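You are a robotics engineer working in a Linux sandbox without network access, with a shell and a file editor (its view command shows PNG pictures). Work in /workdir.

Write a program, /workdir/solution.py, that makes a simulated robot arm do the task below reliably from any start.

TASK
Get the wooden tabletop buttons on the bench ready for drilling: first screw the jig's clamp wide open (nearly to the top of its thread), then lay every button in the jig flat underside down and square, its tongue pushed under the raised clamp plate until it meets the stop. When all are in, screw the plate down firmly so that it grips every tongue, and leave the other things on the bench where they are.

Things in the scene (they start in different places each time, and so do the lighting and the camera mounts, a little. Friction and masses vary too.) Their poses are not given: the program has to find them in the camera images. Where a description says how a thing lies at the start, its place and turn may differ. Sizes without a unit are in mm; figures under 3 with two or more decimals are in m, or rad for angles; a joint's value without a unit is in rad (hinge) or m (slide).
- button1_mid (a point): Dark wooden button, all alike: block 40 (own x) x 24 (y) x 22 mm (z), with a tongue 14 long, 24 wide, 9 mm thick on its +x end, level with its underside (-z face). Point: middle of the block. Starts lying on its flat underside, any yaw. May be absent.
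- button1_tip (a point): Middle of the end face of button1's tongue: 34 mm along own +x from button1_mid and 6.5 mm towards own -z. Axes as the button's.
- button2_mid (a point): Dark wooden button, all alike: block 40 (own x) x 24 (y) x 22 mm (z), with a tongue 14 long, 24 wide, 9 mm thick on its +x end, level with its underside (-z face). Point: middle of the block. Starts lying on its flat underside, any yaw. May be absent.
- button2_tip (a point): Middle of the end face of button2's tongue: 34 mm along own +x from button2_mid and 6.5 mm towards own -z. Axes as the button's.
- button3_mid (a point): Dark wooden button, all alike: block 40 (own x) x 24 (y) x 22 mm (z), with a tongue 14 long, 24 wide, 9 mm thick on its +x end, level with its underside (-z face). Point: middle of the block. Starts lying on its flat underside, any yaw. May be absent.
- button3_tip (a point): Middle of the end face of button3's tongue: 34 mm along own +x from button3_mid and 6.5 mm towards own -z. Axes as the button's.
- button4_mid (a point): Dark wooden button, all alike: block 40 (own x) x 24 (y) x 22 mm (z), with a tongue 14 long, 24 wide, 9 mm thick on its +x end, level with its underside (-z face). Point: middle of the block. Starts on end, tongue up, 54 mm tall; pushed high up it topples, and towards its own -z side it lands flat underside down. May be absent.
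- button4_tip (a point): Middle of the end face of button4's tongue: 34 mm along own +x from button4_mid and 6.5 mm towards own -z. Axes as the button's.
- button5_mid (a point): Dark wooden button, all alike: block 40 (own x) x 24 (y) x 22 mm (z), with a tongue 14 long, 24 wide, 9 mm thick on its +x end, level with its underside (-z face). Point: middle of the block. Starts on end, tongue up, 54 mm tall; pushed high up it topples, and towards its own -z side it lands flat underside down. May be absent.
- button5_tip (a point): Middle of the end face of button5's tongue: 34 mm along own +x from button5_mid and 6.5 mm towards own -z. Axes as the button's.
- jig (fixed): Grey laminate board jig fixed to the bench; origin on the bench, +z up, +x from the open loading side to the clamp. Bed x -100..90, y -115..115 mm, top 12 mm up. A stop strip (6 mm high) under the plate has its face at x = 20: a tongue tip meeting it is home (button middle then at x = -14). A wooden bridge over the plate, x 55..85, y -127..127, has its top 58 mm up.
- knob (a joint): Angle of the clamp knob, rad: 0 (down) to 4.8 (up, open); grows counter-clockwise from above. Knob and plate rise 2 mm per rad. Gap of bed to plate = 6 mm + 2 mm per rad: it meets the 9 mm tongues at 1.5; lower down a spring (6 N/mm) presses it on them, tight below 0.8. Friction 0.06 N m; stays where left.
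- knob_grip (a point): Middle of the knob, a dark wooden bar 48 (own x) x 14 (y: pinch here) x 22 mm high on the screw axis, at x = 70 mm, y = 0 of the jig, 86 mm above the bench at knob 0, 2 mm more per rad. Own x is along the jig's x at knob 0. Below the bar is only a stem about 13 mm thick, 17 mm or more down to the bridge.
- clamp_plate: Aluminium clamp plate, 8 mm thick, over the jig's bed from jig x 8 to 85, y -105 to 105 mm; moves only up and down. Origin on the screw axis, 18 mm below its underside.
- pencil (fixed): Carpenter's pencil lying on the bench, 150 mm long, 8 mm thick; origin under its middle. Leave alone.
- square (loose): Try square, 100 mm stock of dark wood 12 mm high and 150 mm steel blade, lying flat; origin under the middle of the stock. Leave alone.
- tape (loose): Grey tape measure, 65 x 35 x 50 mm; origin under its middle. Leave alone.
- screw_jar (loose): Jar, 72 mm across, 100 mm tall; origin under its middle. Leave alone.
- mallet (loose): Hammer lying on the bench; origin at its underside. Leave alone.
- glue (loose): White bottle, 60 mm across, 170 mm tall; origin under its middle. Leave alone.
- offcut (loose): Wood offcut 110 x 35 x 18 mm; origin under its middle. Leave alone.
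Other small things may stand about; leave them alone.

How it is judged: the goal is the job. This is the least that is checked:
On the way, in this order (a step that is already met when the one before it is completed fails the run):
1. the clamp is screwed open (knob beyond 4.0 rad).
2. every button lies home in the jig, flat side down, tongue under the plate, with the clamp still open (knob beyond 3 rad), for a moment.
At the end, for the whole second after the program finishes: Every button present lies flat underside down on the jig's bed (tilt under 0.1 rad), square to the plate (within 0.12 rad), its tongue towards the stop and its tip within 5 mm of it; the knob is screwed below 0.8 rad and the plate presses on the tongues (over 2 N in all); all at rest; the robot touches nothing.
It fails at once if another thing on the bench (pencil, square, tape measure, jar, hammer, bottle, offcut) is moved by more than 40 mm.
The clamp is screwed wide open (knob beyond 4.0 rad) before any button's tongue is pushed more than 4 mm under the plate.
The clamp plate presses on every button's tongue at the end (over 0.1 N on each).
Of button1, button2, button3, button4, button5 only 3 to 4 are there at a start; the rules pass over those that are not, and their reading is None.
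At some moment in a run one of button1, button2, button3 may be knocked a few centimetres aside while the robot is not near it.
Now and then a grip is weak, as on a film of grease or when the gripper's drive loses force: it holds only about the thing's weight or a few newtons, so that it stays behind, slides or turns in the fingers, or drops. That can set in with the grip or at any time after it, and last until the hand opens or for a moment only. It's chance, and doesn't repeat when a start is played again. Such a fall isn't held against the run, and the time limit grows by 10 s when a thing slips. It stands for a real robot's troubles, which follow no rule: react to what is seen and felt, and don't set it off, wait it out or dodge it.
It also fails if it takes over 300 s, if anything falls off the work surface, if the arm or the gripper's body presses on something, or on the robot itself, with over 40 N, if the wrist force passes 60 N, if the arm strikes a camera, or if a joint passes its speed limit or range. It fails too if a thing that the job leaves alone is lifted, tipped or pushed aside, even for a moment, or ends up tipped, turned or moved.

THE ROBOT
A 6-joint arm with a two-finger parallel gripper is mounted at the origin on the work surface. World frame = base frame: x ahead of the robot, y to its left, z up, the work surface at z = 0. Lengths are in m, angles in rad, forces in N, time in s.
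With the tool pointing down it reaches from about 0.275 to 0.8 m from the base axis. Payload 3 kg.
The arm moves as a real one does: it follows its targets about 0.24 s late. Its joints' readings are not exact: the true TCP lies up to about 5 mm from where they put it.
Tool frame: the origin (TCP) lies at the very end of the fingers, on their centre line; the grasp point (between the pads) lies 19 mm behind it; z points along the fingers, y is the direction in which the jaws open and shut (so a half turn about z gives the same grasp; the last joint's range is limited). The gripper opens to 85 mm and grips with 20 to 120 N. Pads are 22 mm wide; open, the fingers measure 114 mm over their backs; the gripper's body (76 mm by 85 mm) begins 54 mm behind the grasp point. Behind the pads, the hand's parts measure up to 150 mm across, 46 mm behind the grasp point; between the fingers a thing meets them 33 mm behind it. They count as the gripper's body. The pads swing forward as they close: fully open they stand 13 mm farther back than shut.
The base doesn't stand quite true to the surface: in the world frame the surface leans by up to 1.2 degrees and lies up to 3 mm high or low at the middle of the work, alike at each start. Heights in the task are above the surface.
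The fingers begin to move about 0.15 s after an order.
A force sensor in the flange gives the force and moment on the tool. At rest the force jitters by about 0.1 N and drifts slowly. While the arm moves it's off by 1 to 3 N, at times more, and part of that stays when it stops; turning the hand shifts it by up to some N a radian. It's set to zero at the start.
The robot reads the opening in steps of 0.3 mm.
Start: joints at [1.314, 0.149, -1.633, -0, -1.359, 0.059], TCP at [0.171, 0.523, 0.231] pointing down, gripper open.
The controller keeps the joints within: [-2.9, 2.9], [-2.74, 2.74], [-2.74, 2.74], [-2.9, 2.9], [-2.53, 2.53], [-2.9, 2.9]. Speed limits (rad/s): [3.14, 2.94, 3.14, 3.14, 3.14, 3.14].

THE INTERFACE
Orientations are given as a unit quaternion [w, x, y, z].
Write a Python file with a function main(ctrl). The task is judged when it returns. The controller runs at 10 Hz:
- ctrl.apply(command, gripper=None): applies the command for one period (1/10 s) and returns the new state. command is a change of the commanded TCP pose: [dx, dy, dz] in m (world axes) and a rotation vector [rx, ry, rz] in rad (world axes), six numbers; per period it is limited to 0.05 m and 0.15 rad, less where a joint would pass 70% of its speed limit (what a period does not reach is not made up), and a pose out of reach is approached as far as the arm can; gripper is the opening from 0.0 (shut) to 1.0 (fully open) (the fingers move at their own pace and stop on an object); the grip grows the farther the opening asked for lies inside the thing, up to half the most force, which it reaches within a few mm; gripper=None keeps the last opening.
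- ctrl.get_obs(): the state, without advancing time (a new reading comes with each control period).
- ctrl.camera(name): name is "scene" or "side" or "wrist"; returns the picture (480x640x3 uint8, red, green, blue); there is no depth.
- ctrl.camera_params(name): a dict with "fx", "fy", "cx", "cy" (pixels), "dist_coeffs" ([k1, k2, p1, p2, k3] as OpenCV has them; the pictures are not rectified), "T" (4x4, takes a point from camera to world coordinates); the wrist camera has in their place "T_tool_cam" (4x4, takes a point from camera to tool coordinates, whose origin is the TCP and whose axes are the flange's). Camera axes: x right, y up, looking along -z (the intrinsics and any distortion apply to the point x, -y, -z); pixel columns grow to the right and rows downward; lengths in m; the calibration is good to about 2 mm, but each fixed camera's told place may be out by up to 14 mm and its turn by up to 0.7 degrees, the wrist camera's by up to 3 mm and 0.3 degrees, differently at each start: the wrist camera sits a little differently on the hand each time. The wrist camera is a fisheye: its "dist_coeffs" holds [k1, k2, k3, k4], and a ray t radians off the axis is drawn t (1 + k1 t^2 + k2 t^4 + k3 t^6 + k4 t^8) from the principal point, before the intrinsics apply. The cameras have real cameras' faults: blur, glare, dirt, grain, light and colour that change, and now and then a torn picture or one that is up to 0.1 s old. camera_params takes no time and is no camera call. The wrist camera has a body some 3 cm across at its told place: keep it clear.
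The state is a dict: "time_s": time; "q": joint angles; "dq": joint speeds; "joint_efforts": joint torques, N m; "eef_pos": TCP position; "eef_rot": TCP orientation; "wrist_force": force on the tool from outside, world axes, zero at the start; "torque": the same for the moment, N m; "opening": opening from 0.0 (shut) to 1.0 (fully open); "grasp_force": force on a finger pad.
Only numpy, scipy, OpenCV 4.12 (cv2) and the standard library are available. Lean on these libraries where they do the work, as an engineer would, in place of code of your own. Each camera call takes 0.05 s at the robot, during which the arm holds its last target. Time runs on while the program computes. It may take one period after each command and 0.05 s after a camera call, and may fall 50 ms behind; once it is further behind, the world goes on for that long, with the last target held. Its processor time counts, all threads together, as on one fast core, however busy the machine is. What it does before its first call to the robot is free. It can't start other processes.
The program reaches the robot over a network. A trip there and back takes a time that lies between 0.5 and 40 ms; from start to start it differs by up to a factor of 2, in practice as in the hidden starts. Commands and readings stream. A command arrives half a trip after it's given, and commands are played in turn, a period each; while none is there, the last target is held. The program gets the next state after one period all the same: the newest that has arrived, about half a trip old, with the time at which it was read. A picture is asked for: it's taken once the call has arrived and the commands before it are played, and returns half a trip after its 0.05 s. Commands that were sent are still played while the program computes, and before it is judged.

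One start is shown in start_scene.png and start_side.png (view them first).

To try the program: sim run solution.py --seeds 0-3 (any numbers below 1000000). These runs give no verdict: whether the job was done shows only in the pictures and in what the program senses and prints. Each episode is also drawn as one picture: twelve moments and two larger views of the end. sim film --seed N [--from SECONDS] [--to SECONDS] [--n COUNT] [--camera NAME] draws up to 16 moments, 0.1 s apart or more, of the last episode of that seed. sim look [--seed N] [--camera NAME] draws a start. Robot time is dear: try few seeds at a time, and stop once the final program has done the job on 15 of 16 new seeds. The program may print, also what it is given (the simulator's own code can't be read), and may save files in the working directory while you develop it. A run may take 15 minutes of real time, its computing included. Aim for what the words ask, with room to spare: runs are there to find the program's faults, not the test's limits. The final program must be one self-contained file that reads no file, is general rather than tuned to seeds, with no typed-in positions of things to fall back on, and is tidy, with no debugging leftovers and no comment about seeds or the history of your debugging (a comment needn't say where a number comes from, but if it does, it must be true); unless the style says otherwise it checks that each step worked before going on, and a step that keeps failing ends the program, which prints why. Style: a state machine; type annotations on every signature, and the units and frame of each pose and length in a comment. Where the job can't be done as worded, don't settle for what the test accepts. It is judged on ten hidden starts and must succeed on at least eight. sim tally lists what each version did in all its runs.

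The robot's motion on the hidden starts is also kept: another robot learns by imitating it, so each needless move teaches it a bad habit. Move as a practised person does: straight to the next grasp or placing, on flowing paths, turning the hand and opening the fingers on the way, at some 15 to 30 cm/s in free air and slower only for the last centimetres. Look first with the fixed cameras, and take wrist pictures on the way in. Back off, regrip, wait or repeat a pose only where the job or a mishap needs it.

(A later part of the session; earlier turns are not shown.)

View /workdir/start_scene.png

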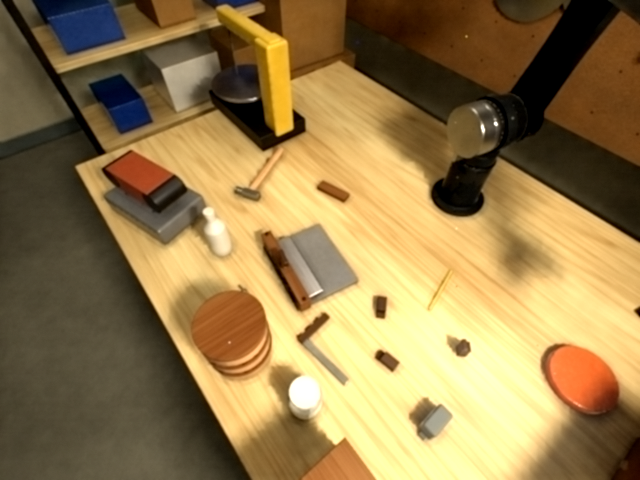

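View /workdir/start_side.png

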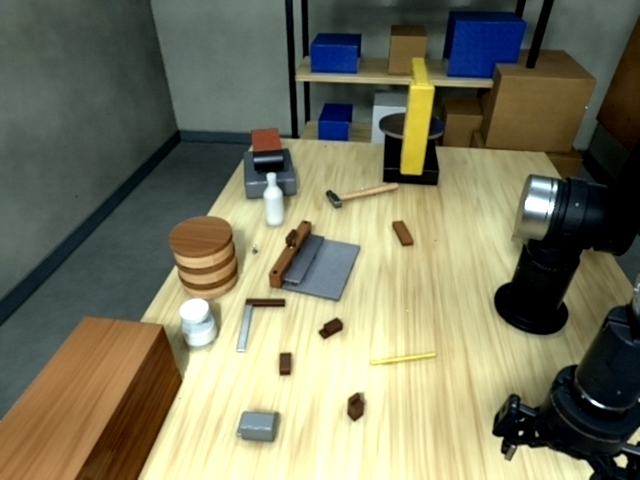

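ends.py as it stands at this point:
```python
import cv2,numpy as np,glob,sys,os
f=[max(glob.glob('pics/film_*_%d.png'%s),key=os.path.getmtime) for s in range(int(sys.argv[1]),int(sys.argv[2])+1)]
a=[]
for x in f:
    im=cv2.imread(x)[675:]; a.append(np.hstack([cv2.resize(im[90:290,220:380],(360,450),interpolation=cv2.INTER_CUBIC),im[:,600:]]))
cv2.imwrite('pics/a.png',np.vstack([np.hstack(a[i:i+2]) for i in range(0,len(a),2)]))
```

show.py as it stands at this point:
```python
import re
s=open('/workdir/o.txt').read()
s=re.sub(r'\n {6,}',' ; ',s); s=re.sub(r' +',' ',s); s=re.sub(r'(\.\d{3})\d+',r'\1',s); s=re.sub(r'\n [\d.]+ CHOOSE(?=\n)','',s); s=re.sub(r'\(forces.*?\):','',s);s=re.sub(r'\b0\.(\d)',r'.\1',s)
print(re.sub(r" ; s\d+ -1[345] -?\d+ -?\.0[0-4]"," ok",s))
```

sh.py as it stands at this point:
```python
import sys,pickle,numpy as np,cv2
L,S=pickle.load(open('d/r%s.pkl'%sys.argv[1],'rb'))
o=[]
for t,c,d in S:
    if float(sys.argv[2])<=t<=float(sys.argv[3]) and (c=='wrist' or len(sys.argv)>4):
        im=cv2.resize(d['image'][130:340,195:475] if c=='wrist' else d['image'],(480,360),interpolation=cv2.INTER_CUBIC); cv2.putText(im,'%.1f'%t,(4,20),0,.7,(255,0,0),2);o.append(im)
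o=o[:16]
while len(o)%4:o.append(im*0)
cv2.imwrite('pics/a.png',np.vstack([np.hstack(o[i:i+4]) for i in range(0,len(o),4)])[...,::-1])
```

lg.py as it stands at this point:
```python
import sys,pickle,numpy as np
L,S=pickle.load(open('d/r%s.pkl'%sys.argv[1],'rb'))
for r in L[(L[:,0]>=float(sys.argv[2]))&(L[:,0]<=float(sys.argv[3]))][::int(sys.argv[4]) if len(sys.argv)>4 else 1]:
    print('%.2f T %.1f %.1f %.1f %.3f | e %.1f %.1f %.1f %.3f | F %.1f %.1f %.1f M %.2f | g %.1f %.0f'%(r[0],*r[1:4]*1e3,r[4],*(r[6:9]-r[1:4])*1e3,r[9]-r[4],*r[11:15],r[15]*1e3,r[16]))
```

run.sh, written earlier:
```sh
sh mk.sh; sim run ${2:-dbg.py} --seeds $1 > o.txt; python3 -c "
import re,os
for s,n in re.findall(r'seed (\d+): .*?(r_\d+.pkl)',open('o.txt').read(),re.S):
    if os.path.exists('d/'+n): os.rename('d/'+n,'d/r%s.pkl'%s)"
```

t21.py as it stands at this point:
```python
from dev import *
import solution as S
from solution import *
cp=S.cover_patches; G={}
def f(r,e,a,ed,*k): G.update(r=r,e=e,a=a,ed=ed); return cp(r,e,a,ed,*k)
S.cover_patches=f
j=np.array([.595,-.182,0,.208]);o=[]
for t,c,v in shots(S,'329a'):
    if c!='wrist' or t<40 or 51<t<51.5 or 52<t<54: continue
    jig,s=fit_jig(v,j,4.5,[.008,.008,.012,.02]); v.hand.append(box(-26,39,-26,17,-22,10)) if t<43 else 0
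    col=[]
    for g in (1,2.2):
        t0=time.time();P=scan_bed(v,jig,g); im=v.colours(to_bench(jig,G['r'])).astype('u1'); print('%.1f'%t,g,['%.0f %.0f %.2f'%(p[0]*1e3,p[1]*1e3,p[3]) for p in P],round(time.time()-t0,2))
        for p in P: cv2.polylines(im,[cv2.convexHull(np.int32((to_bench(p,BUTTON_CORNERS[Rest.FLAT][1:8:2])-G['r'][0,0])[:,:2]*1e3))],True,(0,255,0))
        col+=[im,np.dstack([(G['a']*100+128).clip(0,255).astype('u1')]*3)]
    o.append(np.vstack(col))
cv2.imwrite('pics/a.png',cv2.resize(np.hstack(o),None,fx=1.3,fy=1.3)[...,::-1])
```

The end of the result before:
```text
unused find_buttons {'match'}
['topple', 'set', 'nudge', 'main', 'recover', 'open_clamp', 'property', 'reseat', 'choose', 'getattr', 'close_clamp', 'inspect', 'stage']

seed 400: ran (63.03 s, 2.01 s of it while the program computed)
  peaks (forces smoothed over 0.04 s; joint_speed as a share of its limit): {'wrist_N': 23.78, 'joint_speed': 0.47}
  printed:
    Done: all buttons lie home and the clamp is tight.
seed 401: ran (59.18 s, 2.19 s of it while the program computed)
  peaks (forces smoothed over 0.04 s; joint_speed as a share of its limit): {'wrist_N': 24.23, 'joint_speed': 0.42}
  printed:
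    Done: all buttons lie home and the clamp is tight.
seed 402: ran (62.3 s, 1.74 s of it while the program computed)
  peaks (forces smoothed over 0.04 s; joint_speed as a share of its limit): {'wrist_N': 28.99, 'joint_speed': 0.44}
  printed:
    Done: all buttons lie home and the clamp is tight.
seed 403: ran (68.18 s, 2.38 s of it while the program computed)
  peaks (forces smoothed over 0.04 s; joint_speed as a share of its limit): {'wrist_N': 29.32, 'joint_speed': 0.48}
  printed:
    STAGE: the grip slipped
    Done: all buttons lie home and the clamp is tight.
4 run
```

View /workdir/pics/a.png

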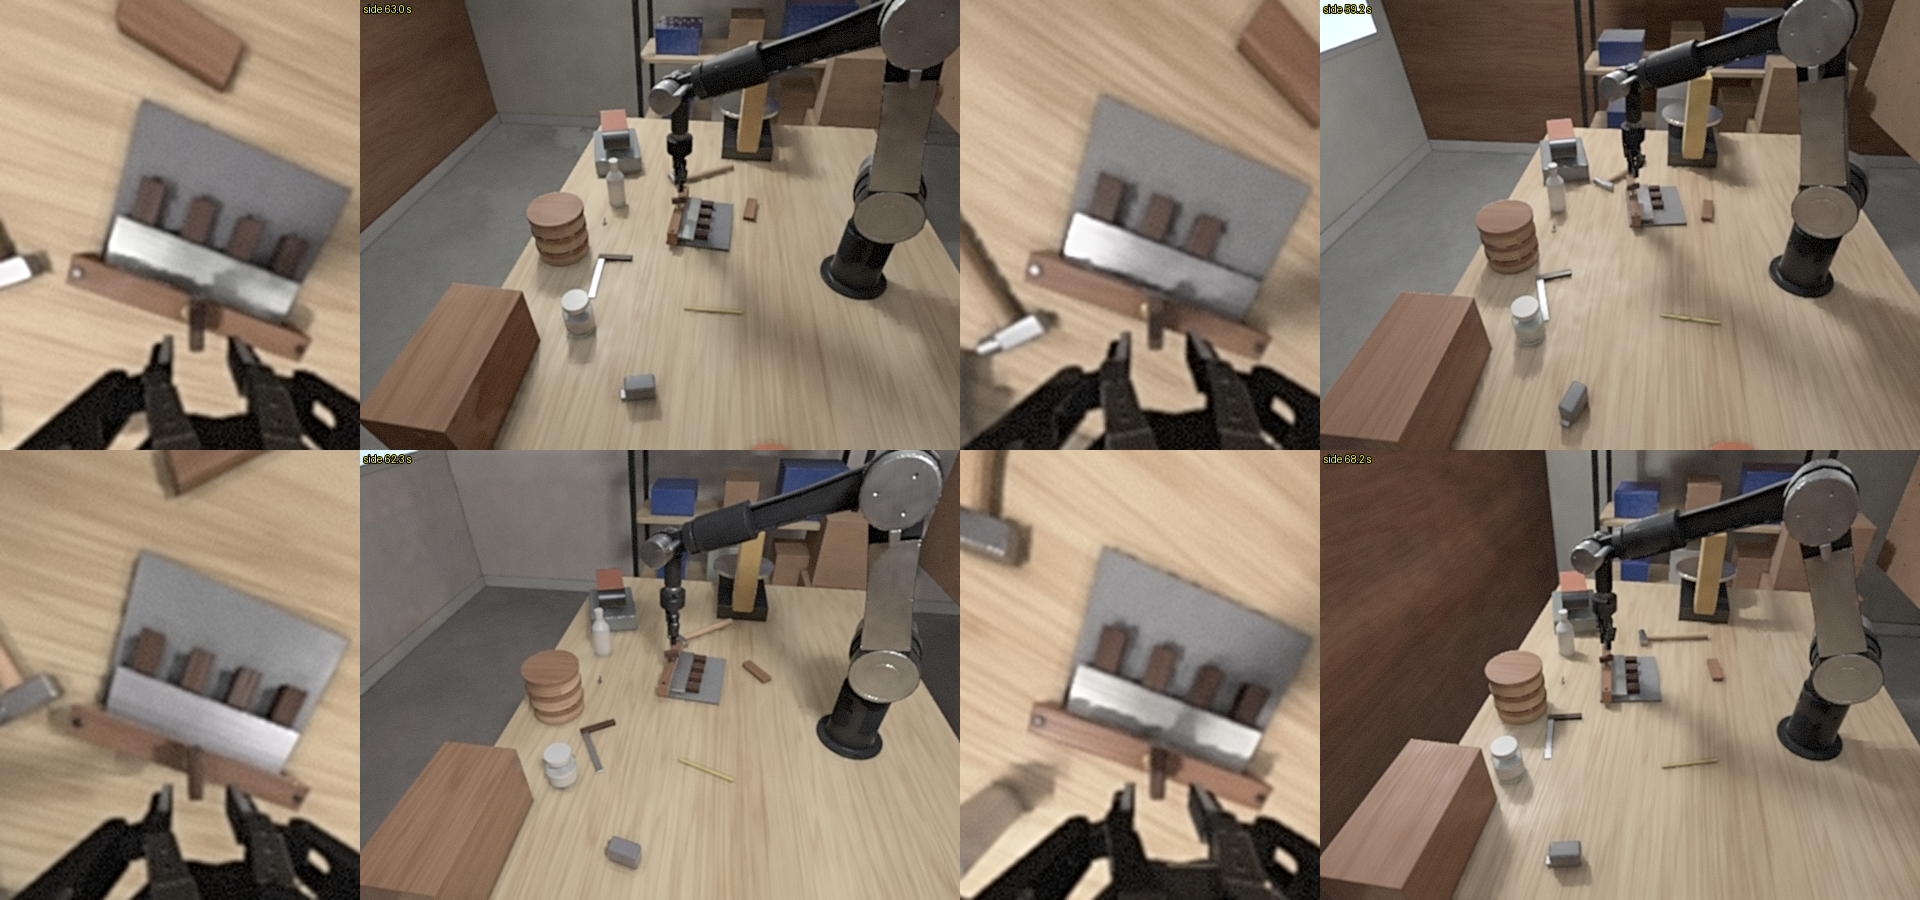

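```bash
cd /workdir && sim run solution.py --seeds 404-409 | grep -v drawn; python3 ends.py 404 409
```

View /workdir/pics/a.png

```text
seed 404: ran (74.18 s, 1.9 s of it while the program computed)
  peaks (forces smoothed over 0.04 s; joint_speed as a share of its limit): {'wrist_N': 34.19, 'joint_speed': 0.55}
  printed:
    Done: all buttons lie home and the clamp is tight.
seed 405: ran (56.63 s, 1.66 s of it while the program computed)
  peaks (forces smoothed over 0.04 s; joint_speed as a share of its limit): {'wrist_N': 22.15, 'joint_speed': 0.53}
  printed:
    Done: all buttons lie home and the clamp is tight.
seed 406: ran (55.61 s, 1.79 s of it while the program computed)
  peaks (forces smoothed over 0.04 s; joint_speed as a share of its limit): {'wrist_N': 25.69, 'joint_speed': 0.49}
  printed:
    Done: all buttons lie home and the clamp is tight.
seed 407: ran (50.78 s, 1.22 s of it while the program computed)
  peaks (forces smoothed over 0.04 s; joint_speed as a share of its limit): {'wrist_N': 22.42, 'joint_speed': 0.57}
  printed:
    Done: all buttons lie home and the clamp is tight.
seed 408: ran (177.77 s, 6.57 s of it while the program computed)
  peaks (forces smoothed over 0.04 s; joint_speed as a share of its limit): {'wrist_N': 59.57, 'joint_speed': 0.46}
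  printed:
    A loaded button is not seen to lie home.
    RESEAT: the hand met something
    A loaded button is not seen to lie home.
    A loaded button is not seen to lie home.
    A loaded button is not seen to lie home.
    A loaded button is not seen to lie home.
    A loaded button is not seen to lie home.
    A loaded button is not seen to lie home.
    Stopped: step OPEN_CLAMP keeps failing.
seed 409: ran (55.83 s, 1.48 s of it while the program computed)
  peaks (forces smoothed over 0.04 s; joint_speed as a share of its limit): {'wrist_N': 23.22, 'joint_speed': 0.55}
  printed:
    Done: all buttons lie home and the clamp is tight.
6 run
```

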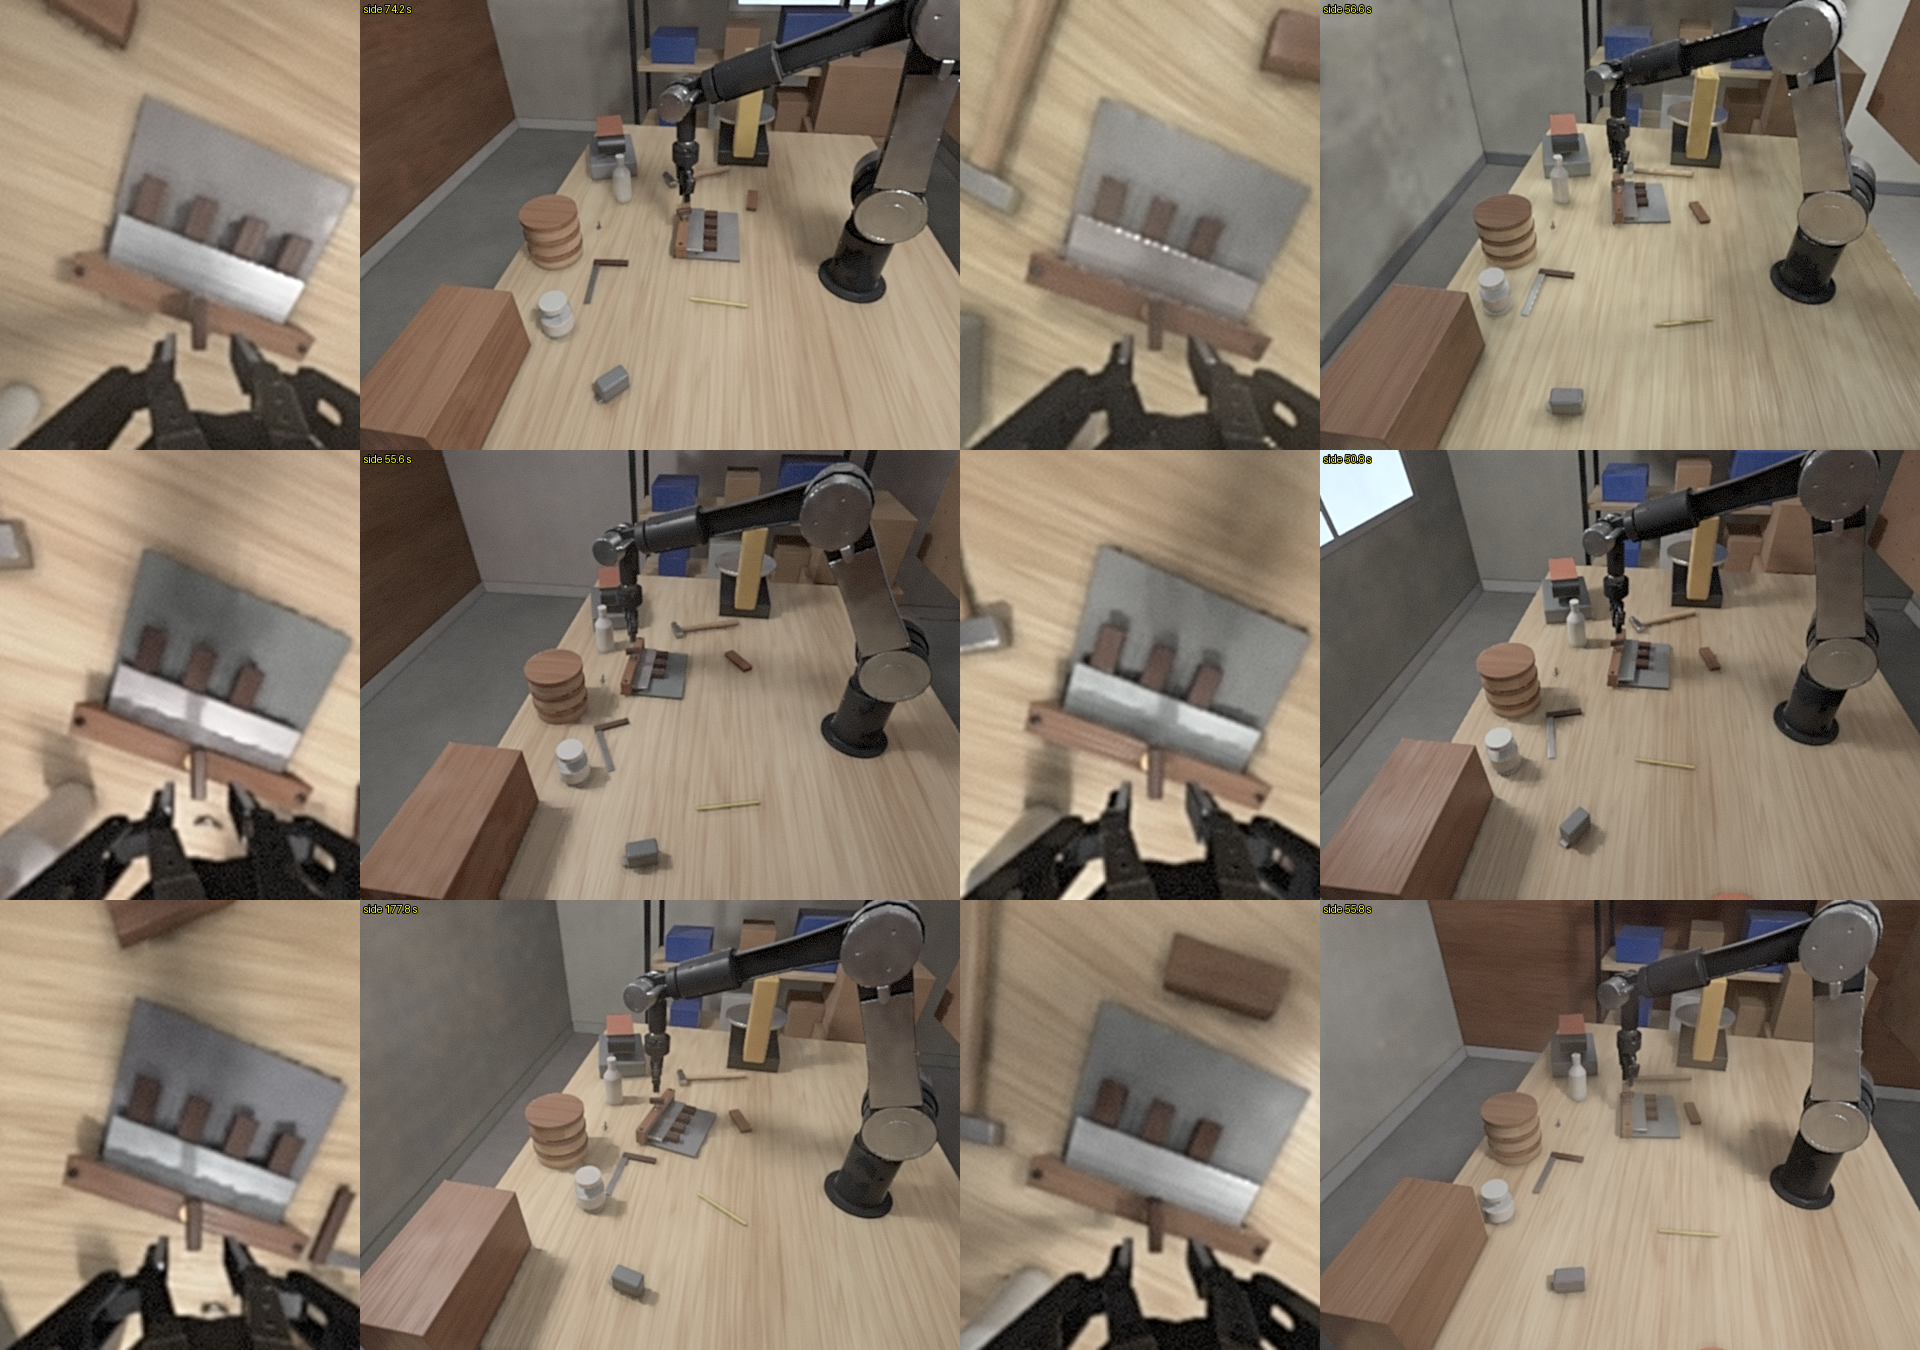

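```bash
cd /workdir && (cat dbg.py; echo "TIME_LIMIT=95") > i5.py; sh run.sh 408 i5.py; python3 show.py; cp d/r408.pkl d/r408a.pkl; python3 sh.py 408 55 100
```

View /workdir/pics/a.png

```text
seed 408: ran (98.24 s, 3.88 s of it while the program computed)
 peaks  {'wrist_N': 59.21, 'joint_speed': .43}
 printed:
 r_879522.pkl
 .0 SURVEY ; | [ .510 -.170 -0. -.205] | .738 | [.002 .002 .000] | END 547 301 3.04 q0.89 | FLAT 477 307 1.47 q0.89 | END 525 170 -2.83 q0.88 | FLAT 709 90 -1.78 q0.62 | FLAT 542 -479 -1.26 q0.54 ; jig [ .517 -.185 .000 -.216] .64 ; knob 1.57 .7 .78
 4.5 OPEN_CLAMP ; grip 13.7 12 ; knob 4.54 4.53 .69
 11.1 INSPECT ; support .63/.42 END 532 154 -2.83 q0.88 -> END 527 153 -2.71 q0.78 ; cost .0
 13.6 TOPPLE
 14.7 INSPECT ; support .74/.42 FLAT 499 140 -2.71 q0.78 -> FLAT 500 140 -2.73 q0.61 ; cost .0
 15.6 LOAD ; grip 23.4 22 ; inhand [-.000 .000 -0. -.004] .75 ; s18 -75 83 .42 ; short .1
 23.9 CHECK ; s40 -19 -86 -.40 ; s31 -65 85 .09 ; s41 -20 -86 -.43 ; s31 -64 86 .11
 A loaded button is not seen to lie home.
 24.4 INSPECT ; s55 -15 -86 .05 ; FLAT 479 -265 -.65 q0.00 -> FLAT 484 -266 -.17 q0.00
 25.6 INSPECT ; support .78/.50 FLAT 479 290 1.47 q0.89 -> FLAT 479 291 1.43 q0.82 ; cost .0
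 28.5 LOAD ; grip 23.4 22 ; s67 -12 -79 -.02 ; s30 -71 92 .09 ; short -.7
 35.9 CHECK ; s68 -20 -80 -.00 ok ; s43 -20 -86 -.45 ok ; s22 -65 94 .08
 A loaded button is not seen to lie home.
 36.3 INSPECT ; s58 -19 -86 -.02 ok ; FLAT 479 -265 -.66 q0.00 -> FLAT 480 -266 -.23 q0.00 ; cost 1.0
 37.6 RESEAT
 RESEAT: the hand met something
 39.4 RECOVER
 39.7 INSPECT ok ok ; s31 -33 87 -.01 ; FLAT 480 -266 -.23 q0.00 -> FLAT 484 -265 -.21 q0.00
 40.7 INSPECT ; support .76/.42 END 549 284 3.04 q0.89 -> END 549 284 2.99 q0.82 ; cost 10.042
 44.4 STAGE ; grip 23.4 26 ok ok ; s32 -72 100 .06
 51.8 INSPECT ; support .70/.42 END 445 -143 -.22 q0.82 -> END 444 -143 -.23 q0.79 ; cost .0
 52.6 TOPPLE
 53.8 INSPECT ok ok ; s70 -50 25 -.00 ; s32 -71 98 .09 ; FLAT 474 -150 -.23 q0.79 -> FLAT 474 -151 -.22 q0.00 ; cost .0
 54.5 NUDGE ; short .3
 59.2 CHECK ok ok ok
 59.2 CHOOSE ; | FLAT 727 53 -1.99 q0.84 | FLAT 192 544 -1.26 q0.26 | FLAT 364 -137 -.73 q0.25
 60.5 INSPECT ; MAKEUP [array([ .000, -.000, -.000]), array([-.000, -.002, .463])] ; support .61/.42 FLAT 727 53 -1.99 q0.84 -> FLAT 722 53 -2.00 q0.79 ; cost 56.800
 63.7 STAGE ; grip 39.3 19 ok ; s49 -15 -27 -.05 ok
 72.6 INSPECT ok ; s68 -15 -27 -.05 ok ; s69 -64 76 -.03 ; FLAT 471 -96 -.22 q0.79 -> FLAT 471 -98 -.24 q0.00 ; cost .0
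 74.7 NUDGE ; short .4
 79.5 CHECK ok ok ok ok
 79.6 CHOOSE ; 
 80.0 CLOSE_CLAMP ; grip 13.7 11 ; knob .36 .34 .76 ; s50 -20 -81 -.00 ok ; s63 -15 23 -.08 ; s68 -13 74 .05 ; s51 -20 -81 .00 ok ; s65 -15 23 -.05 ; s67 -13 74 .06
 A loaded button is not seen to lie home.
 88.0 OPEN_CLAMP ; grip 13.7 11 ; knob 4.54 4.48 .7
 94.6 INSPECT ; s75 -16 -79 .01 ok ok ; s56 -19 68 -.02 ; FLAT 480 -261 -.22 q0.00 -> FLAT 485 -259 -.20 q0.00
 Stopped: out of time at step CHOOSE.
seed 408 drawn, picture: /workdir/pics/film_122_408.png
1 run
```

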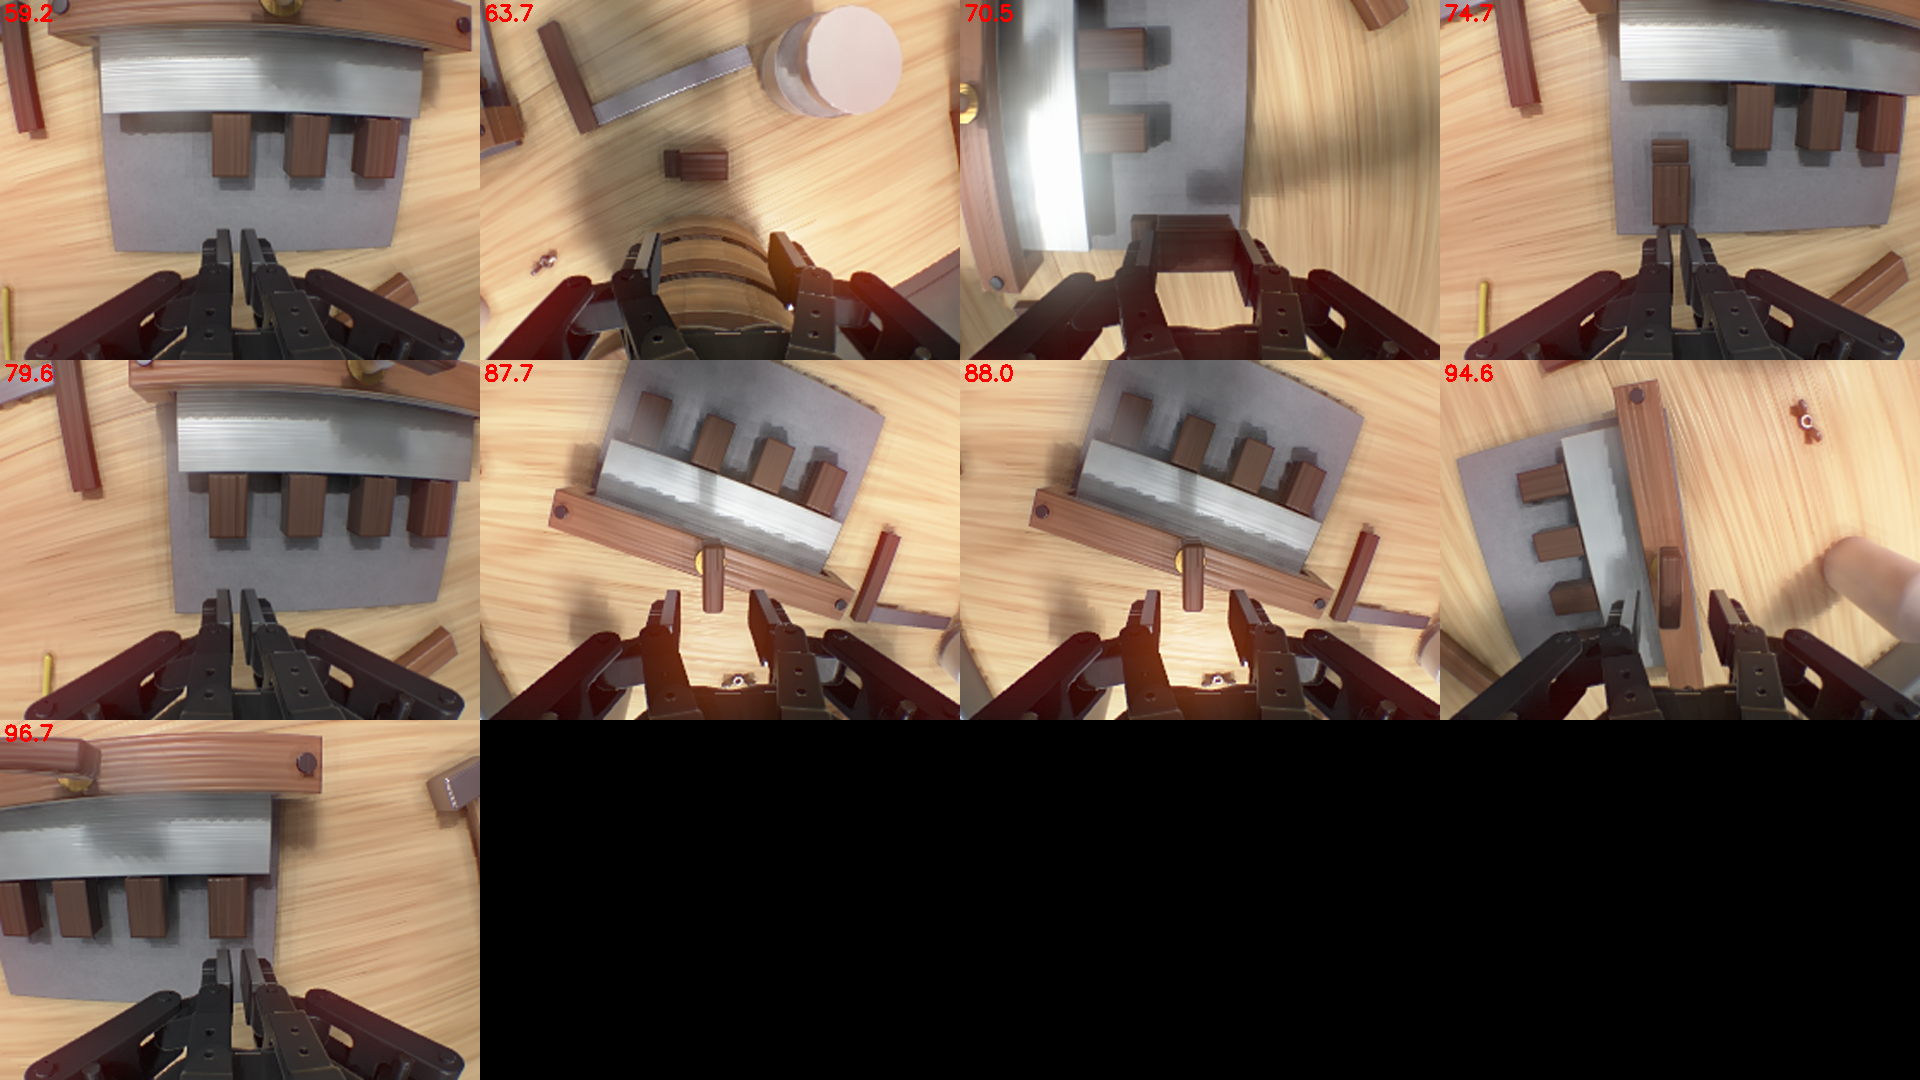

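```bash
cd /workdir && python3 lg.py 408 38.3 39.8 1; sed -i "s/j=np.array(.*;o/j=np.array([.517,-.185,0,-.216]);o/; s/'329a'/'408a'/; s/t<40 or 51<t<51.5 or 52<t<54/not(23<t<26 or 35<t<41 or 87<t<89)/; s/ if t<43 else 0/ if 0 else 0/; s/for g in (1,2.2)/for g in (1,)/; s/col+=\[im,/col+=[im,np.dstack([(G['ed']*25+128).clip(0,255).astype('u1')]*3),np.dstack([(lambda l:((l[...,0]-l[...,1])*500+80).clip(0,255).astype('u1'))(np.log(v.colours(to_bench(jig,G['r']))+6))]*3),/" t21.py; python3 t21.py
```

View /workdir/pics/a.png

```text
38.39 T 479.6 -265.2 70.0 -0.250 | e -4.3 3.7 0.6 -0.179 | F -0.3 1.0 0.4 M -0.00 | g 32.0 0
38.49 T 480.1 -265.6 67.3 -0.232 | e -1.9 2.1 3.3 -0.120 | F -1.2 0.6 -0.5 M -0.01 | g 32.0 0
38.59 T 480.1 -265.6 59.0 -0.232 | e -0.1 0.7 10.8 -0.064 | F -0.3 0.5 0.5 M -0.01 | g 32.0 0
38.69 T 480.1 -265.6 48.0 -0.232 | e -0.5 0.5 18.8 -0.031 | F -0.6 1.1 0.2 M -0.01 | g 32.0 0
38.79 T 480.1 -265.6 39.8 -0.232 | e 0.7 -0.1 21.3 -0.014 | F -0.2 0.7 0.8 M -0.00 | g 32.0 0
38.89 T 480.1 -265.6 36.5 -0.232 | e 2.9 -1.2 17.5 -0.006 | F -0.3 0.4 0.1 M -0.02 | g 32.0 0
38.99 T 480.1 -265.6 35.1 -0.232 | e 3.3 -1.4 12.0 -0.003 | F -0.6 0.6 0.6 M -0.01 | g 32.0 0
39.09 T 480.1 -265.6 32.7 -0.232 | e 1.8 -0.7 8.6 -0.001 | F -0.6 0.5 -0.2 M -0.01 | g 32.0 0
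39.19 T 480.1 -265.6 29.9 -0.232 | e 1.0 -0.3 7.7 -0.000 | F -0.4 0.9 0.1 M -0.01 | g 32.0 0
39.29 T 480.1 -265.6 27.0 -0.232 | e 0.8 -0.2 7.8 -0.000 | F -0.4 0.3 0.3 M -0.00 | g 32.0 0
39.39 T 480.1 -265.6 24.6 -0.232 | e 0.8 -0.1 8.2 0.000 | F -3.5 7.0 39.0 M 0.07 | g 32.0 20
39.49 T 480.7 -265.7 30.3 -0.232 | e 0.3 -0.0 2.2 0.000 | F -7.3 11.3 57.8 M 0.15 | g 32.0 29
39.59 T 480.9 -265.8 32.8 -0.232 | e -0.0 -0.1 -0.6 0.000 | F -7.5 2.6 30.5 M 0.15 | g 36.8 15
39.69 T 480.9 -265.8 32.8 -0.232 | e -0.1 -0.0 -1.2 0.000 | F -4.7 2.8 15.1 M 0.09 | g 41.9 7
39.79 T 480.9 -265.8 34.9 -0.232 | e 0.0 -0.1 -3.2 0.000 | F -4.6 2.3 15.1 M 0.09 | g 41.9 7
24.0 1 ['-19 -86 -0.41'] 0.18
24.4 1 ['-20 -86 -0.41'] 0.18
25.6 1 ['-15 -86 0.05'] 0.23
36.0 1 ['-20 -81 0.01', '-14 -27 -0.02'] 0.28
36.3 1 ['-20 -86 -0.44', '-15 -27 -0.00'] 0.25
37.6 1 ['-19 -86 -0.02', '-14 -26 0.02'] 0.2
40.7 1 ['-15 -84 0.00', '-14 -26 0.01'] 0.25
87.7 1 ['-17 -81 -0.04', '-15 -27 0.00', '-15 23 -0.08', '-13 74 0.07'] 0.28
88.0 1 ['-20 -81 -0.00', '-15 -27 0.00', '-15 23 -0.05', '-13 74 0.06'] 0.28
```

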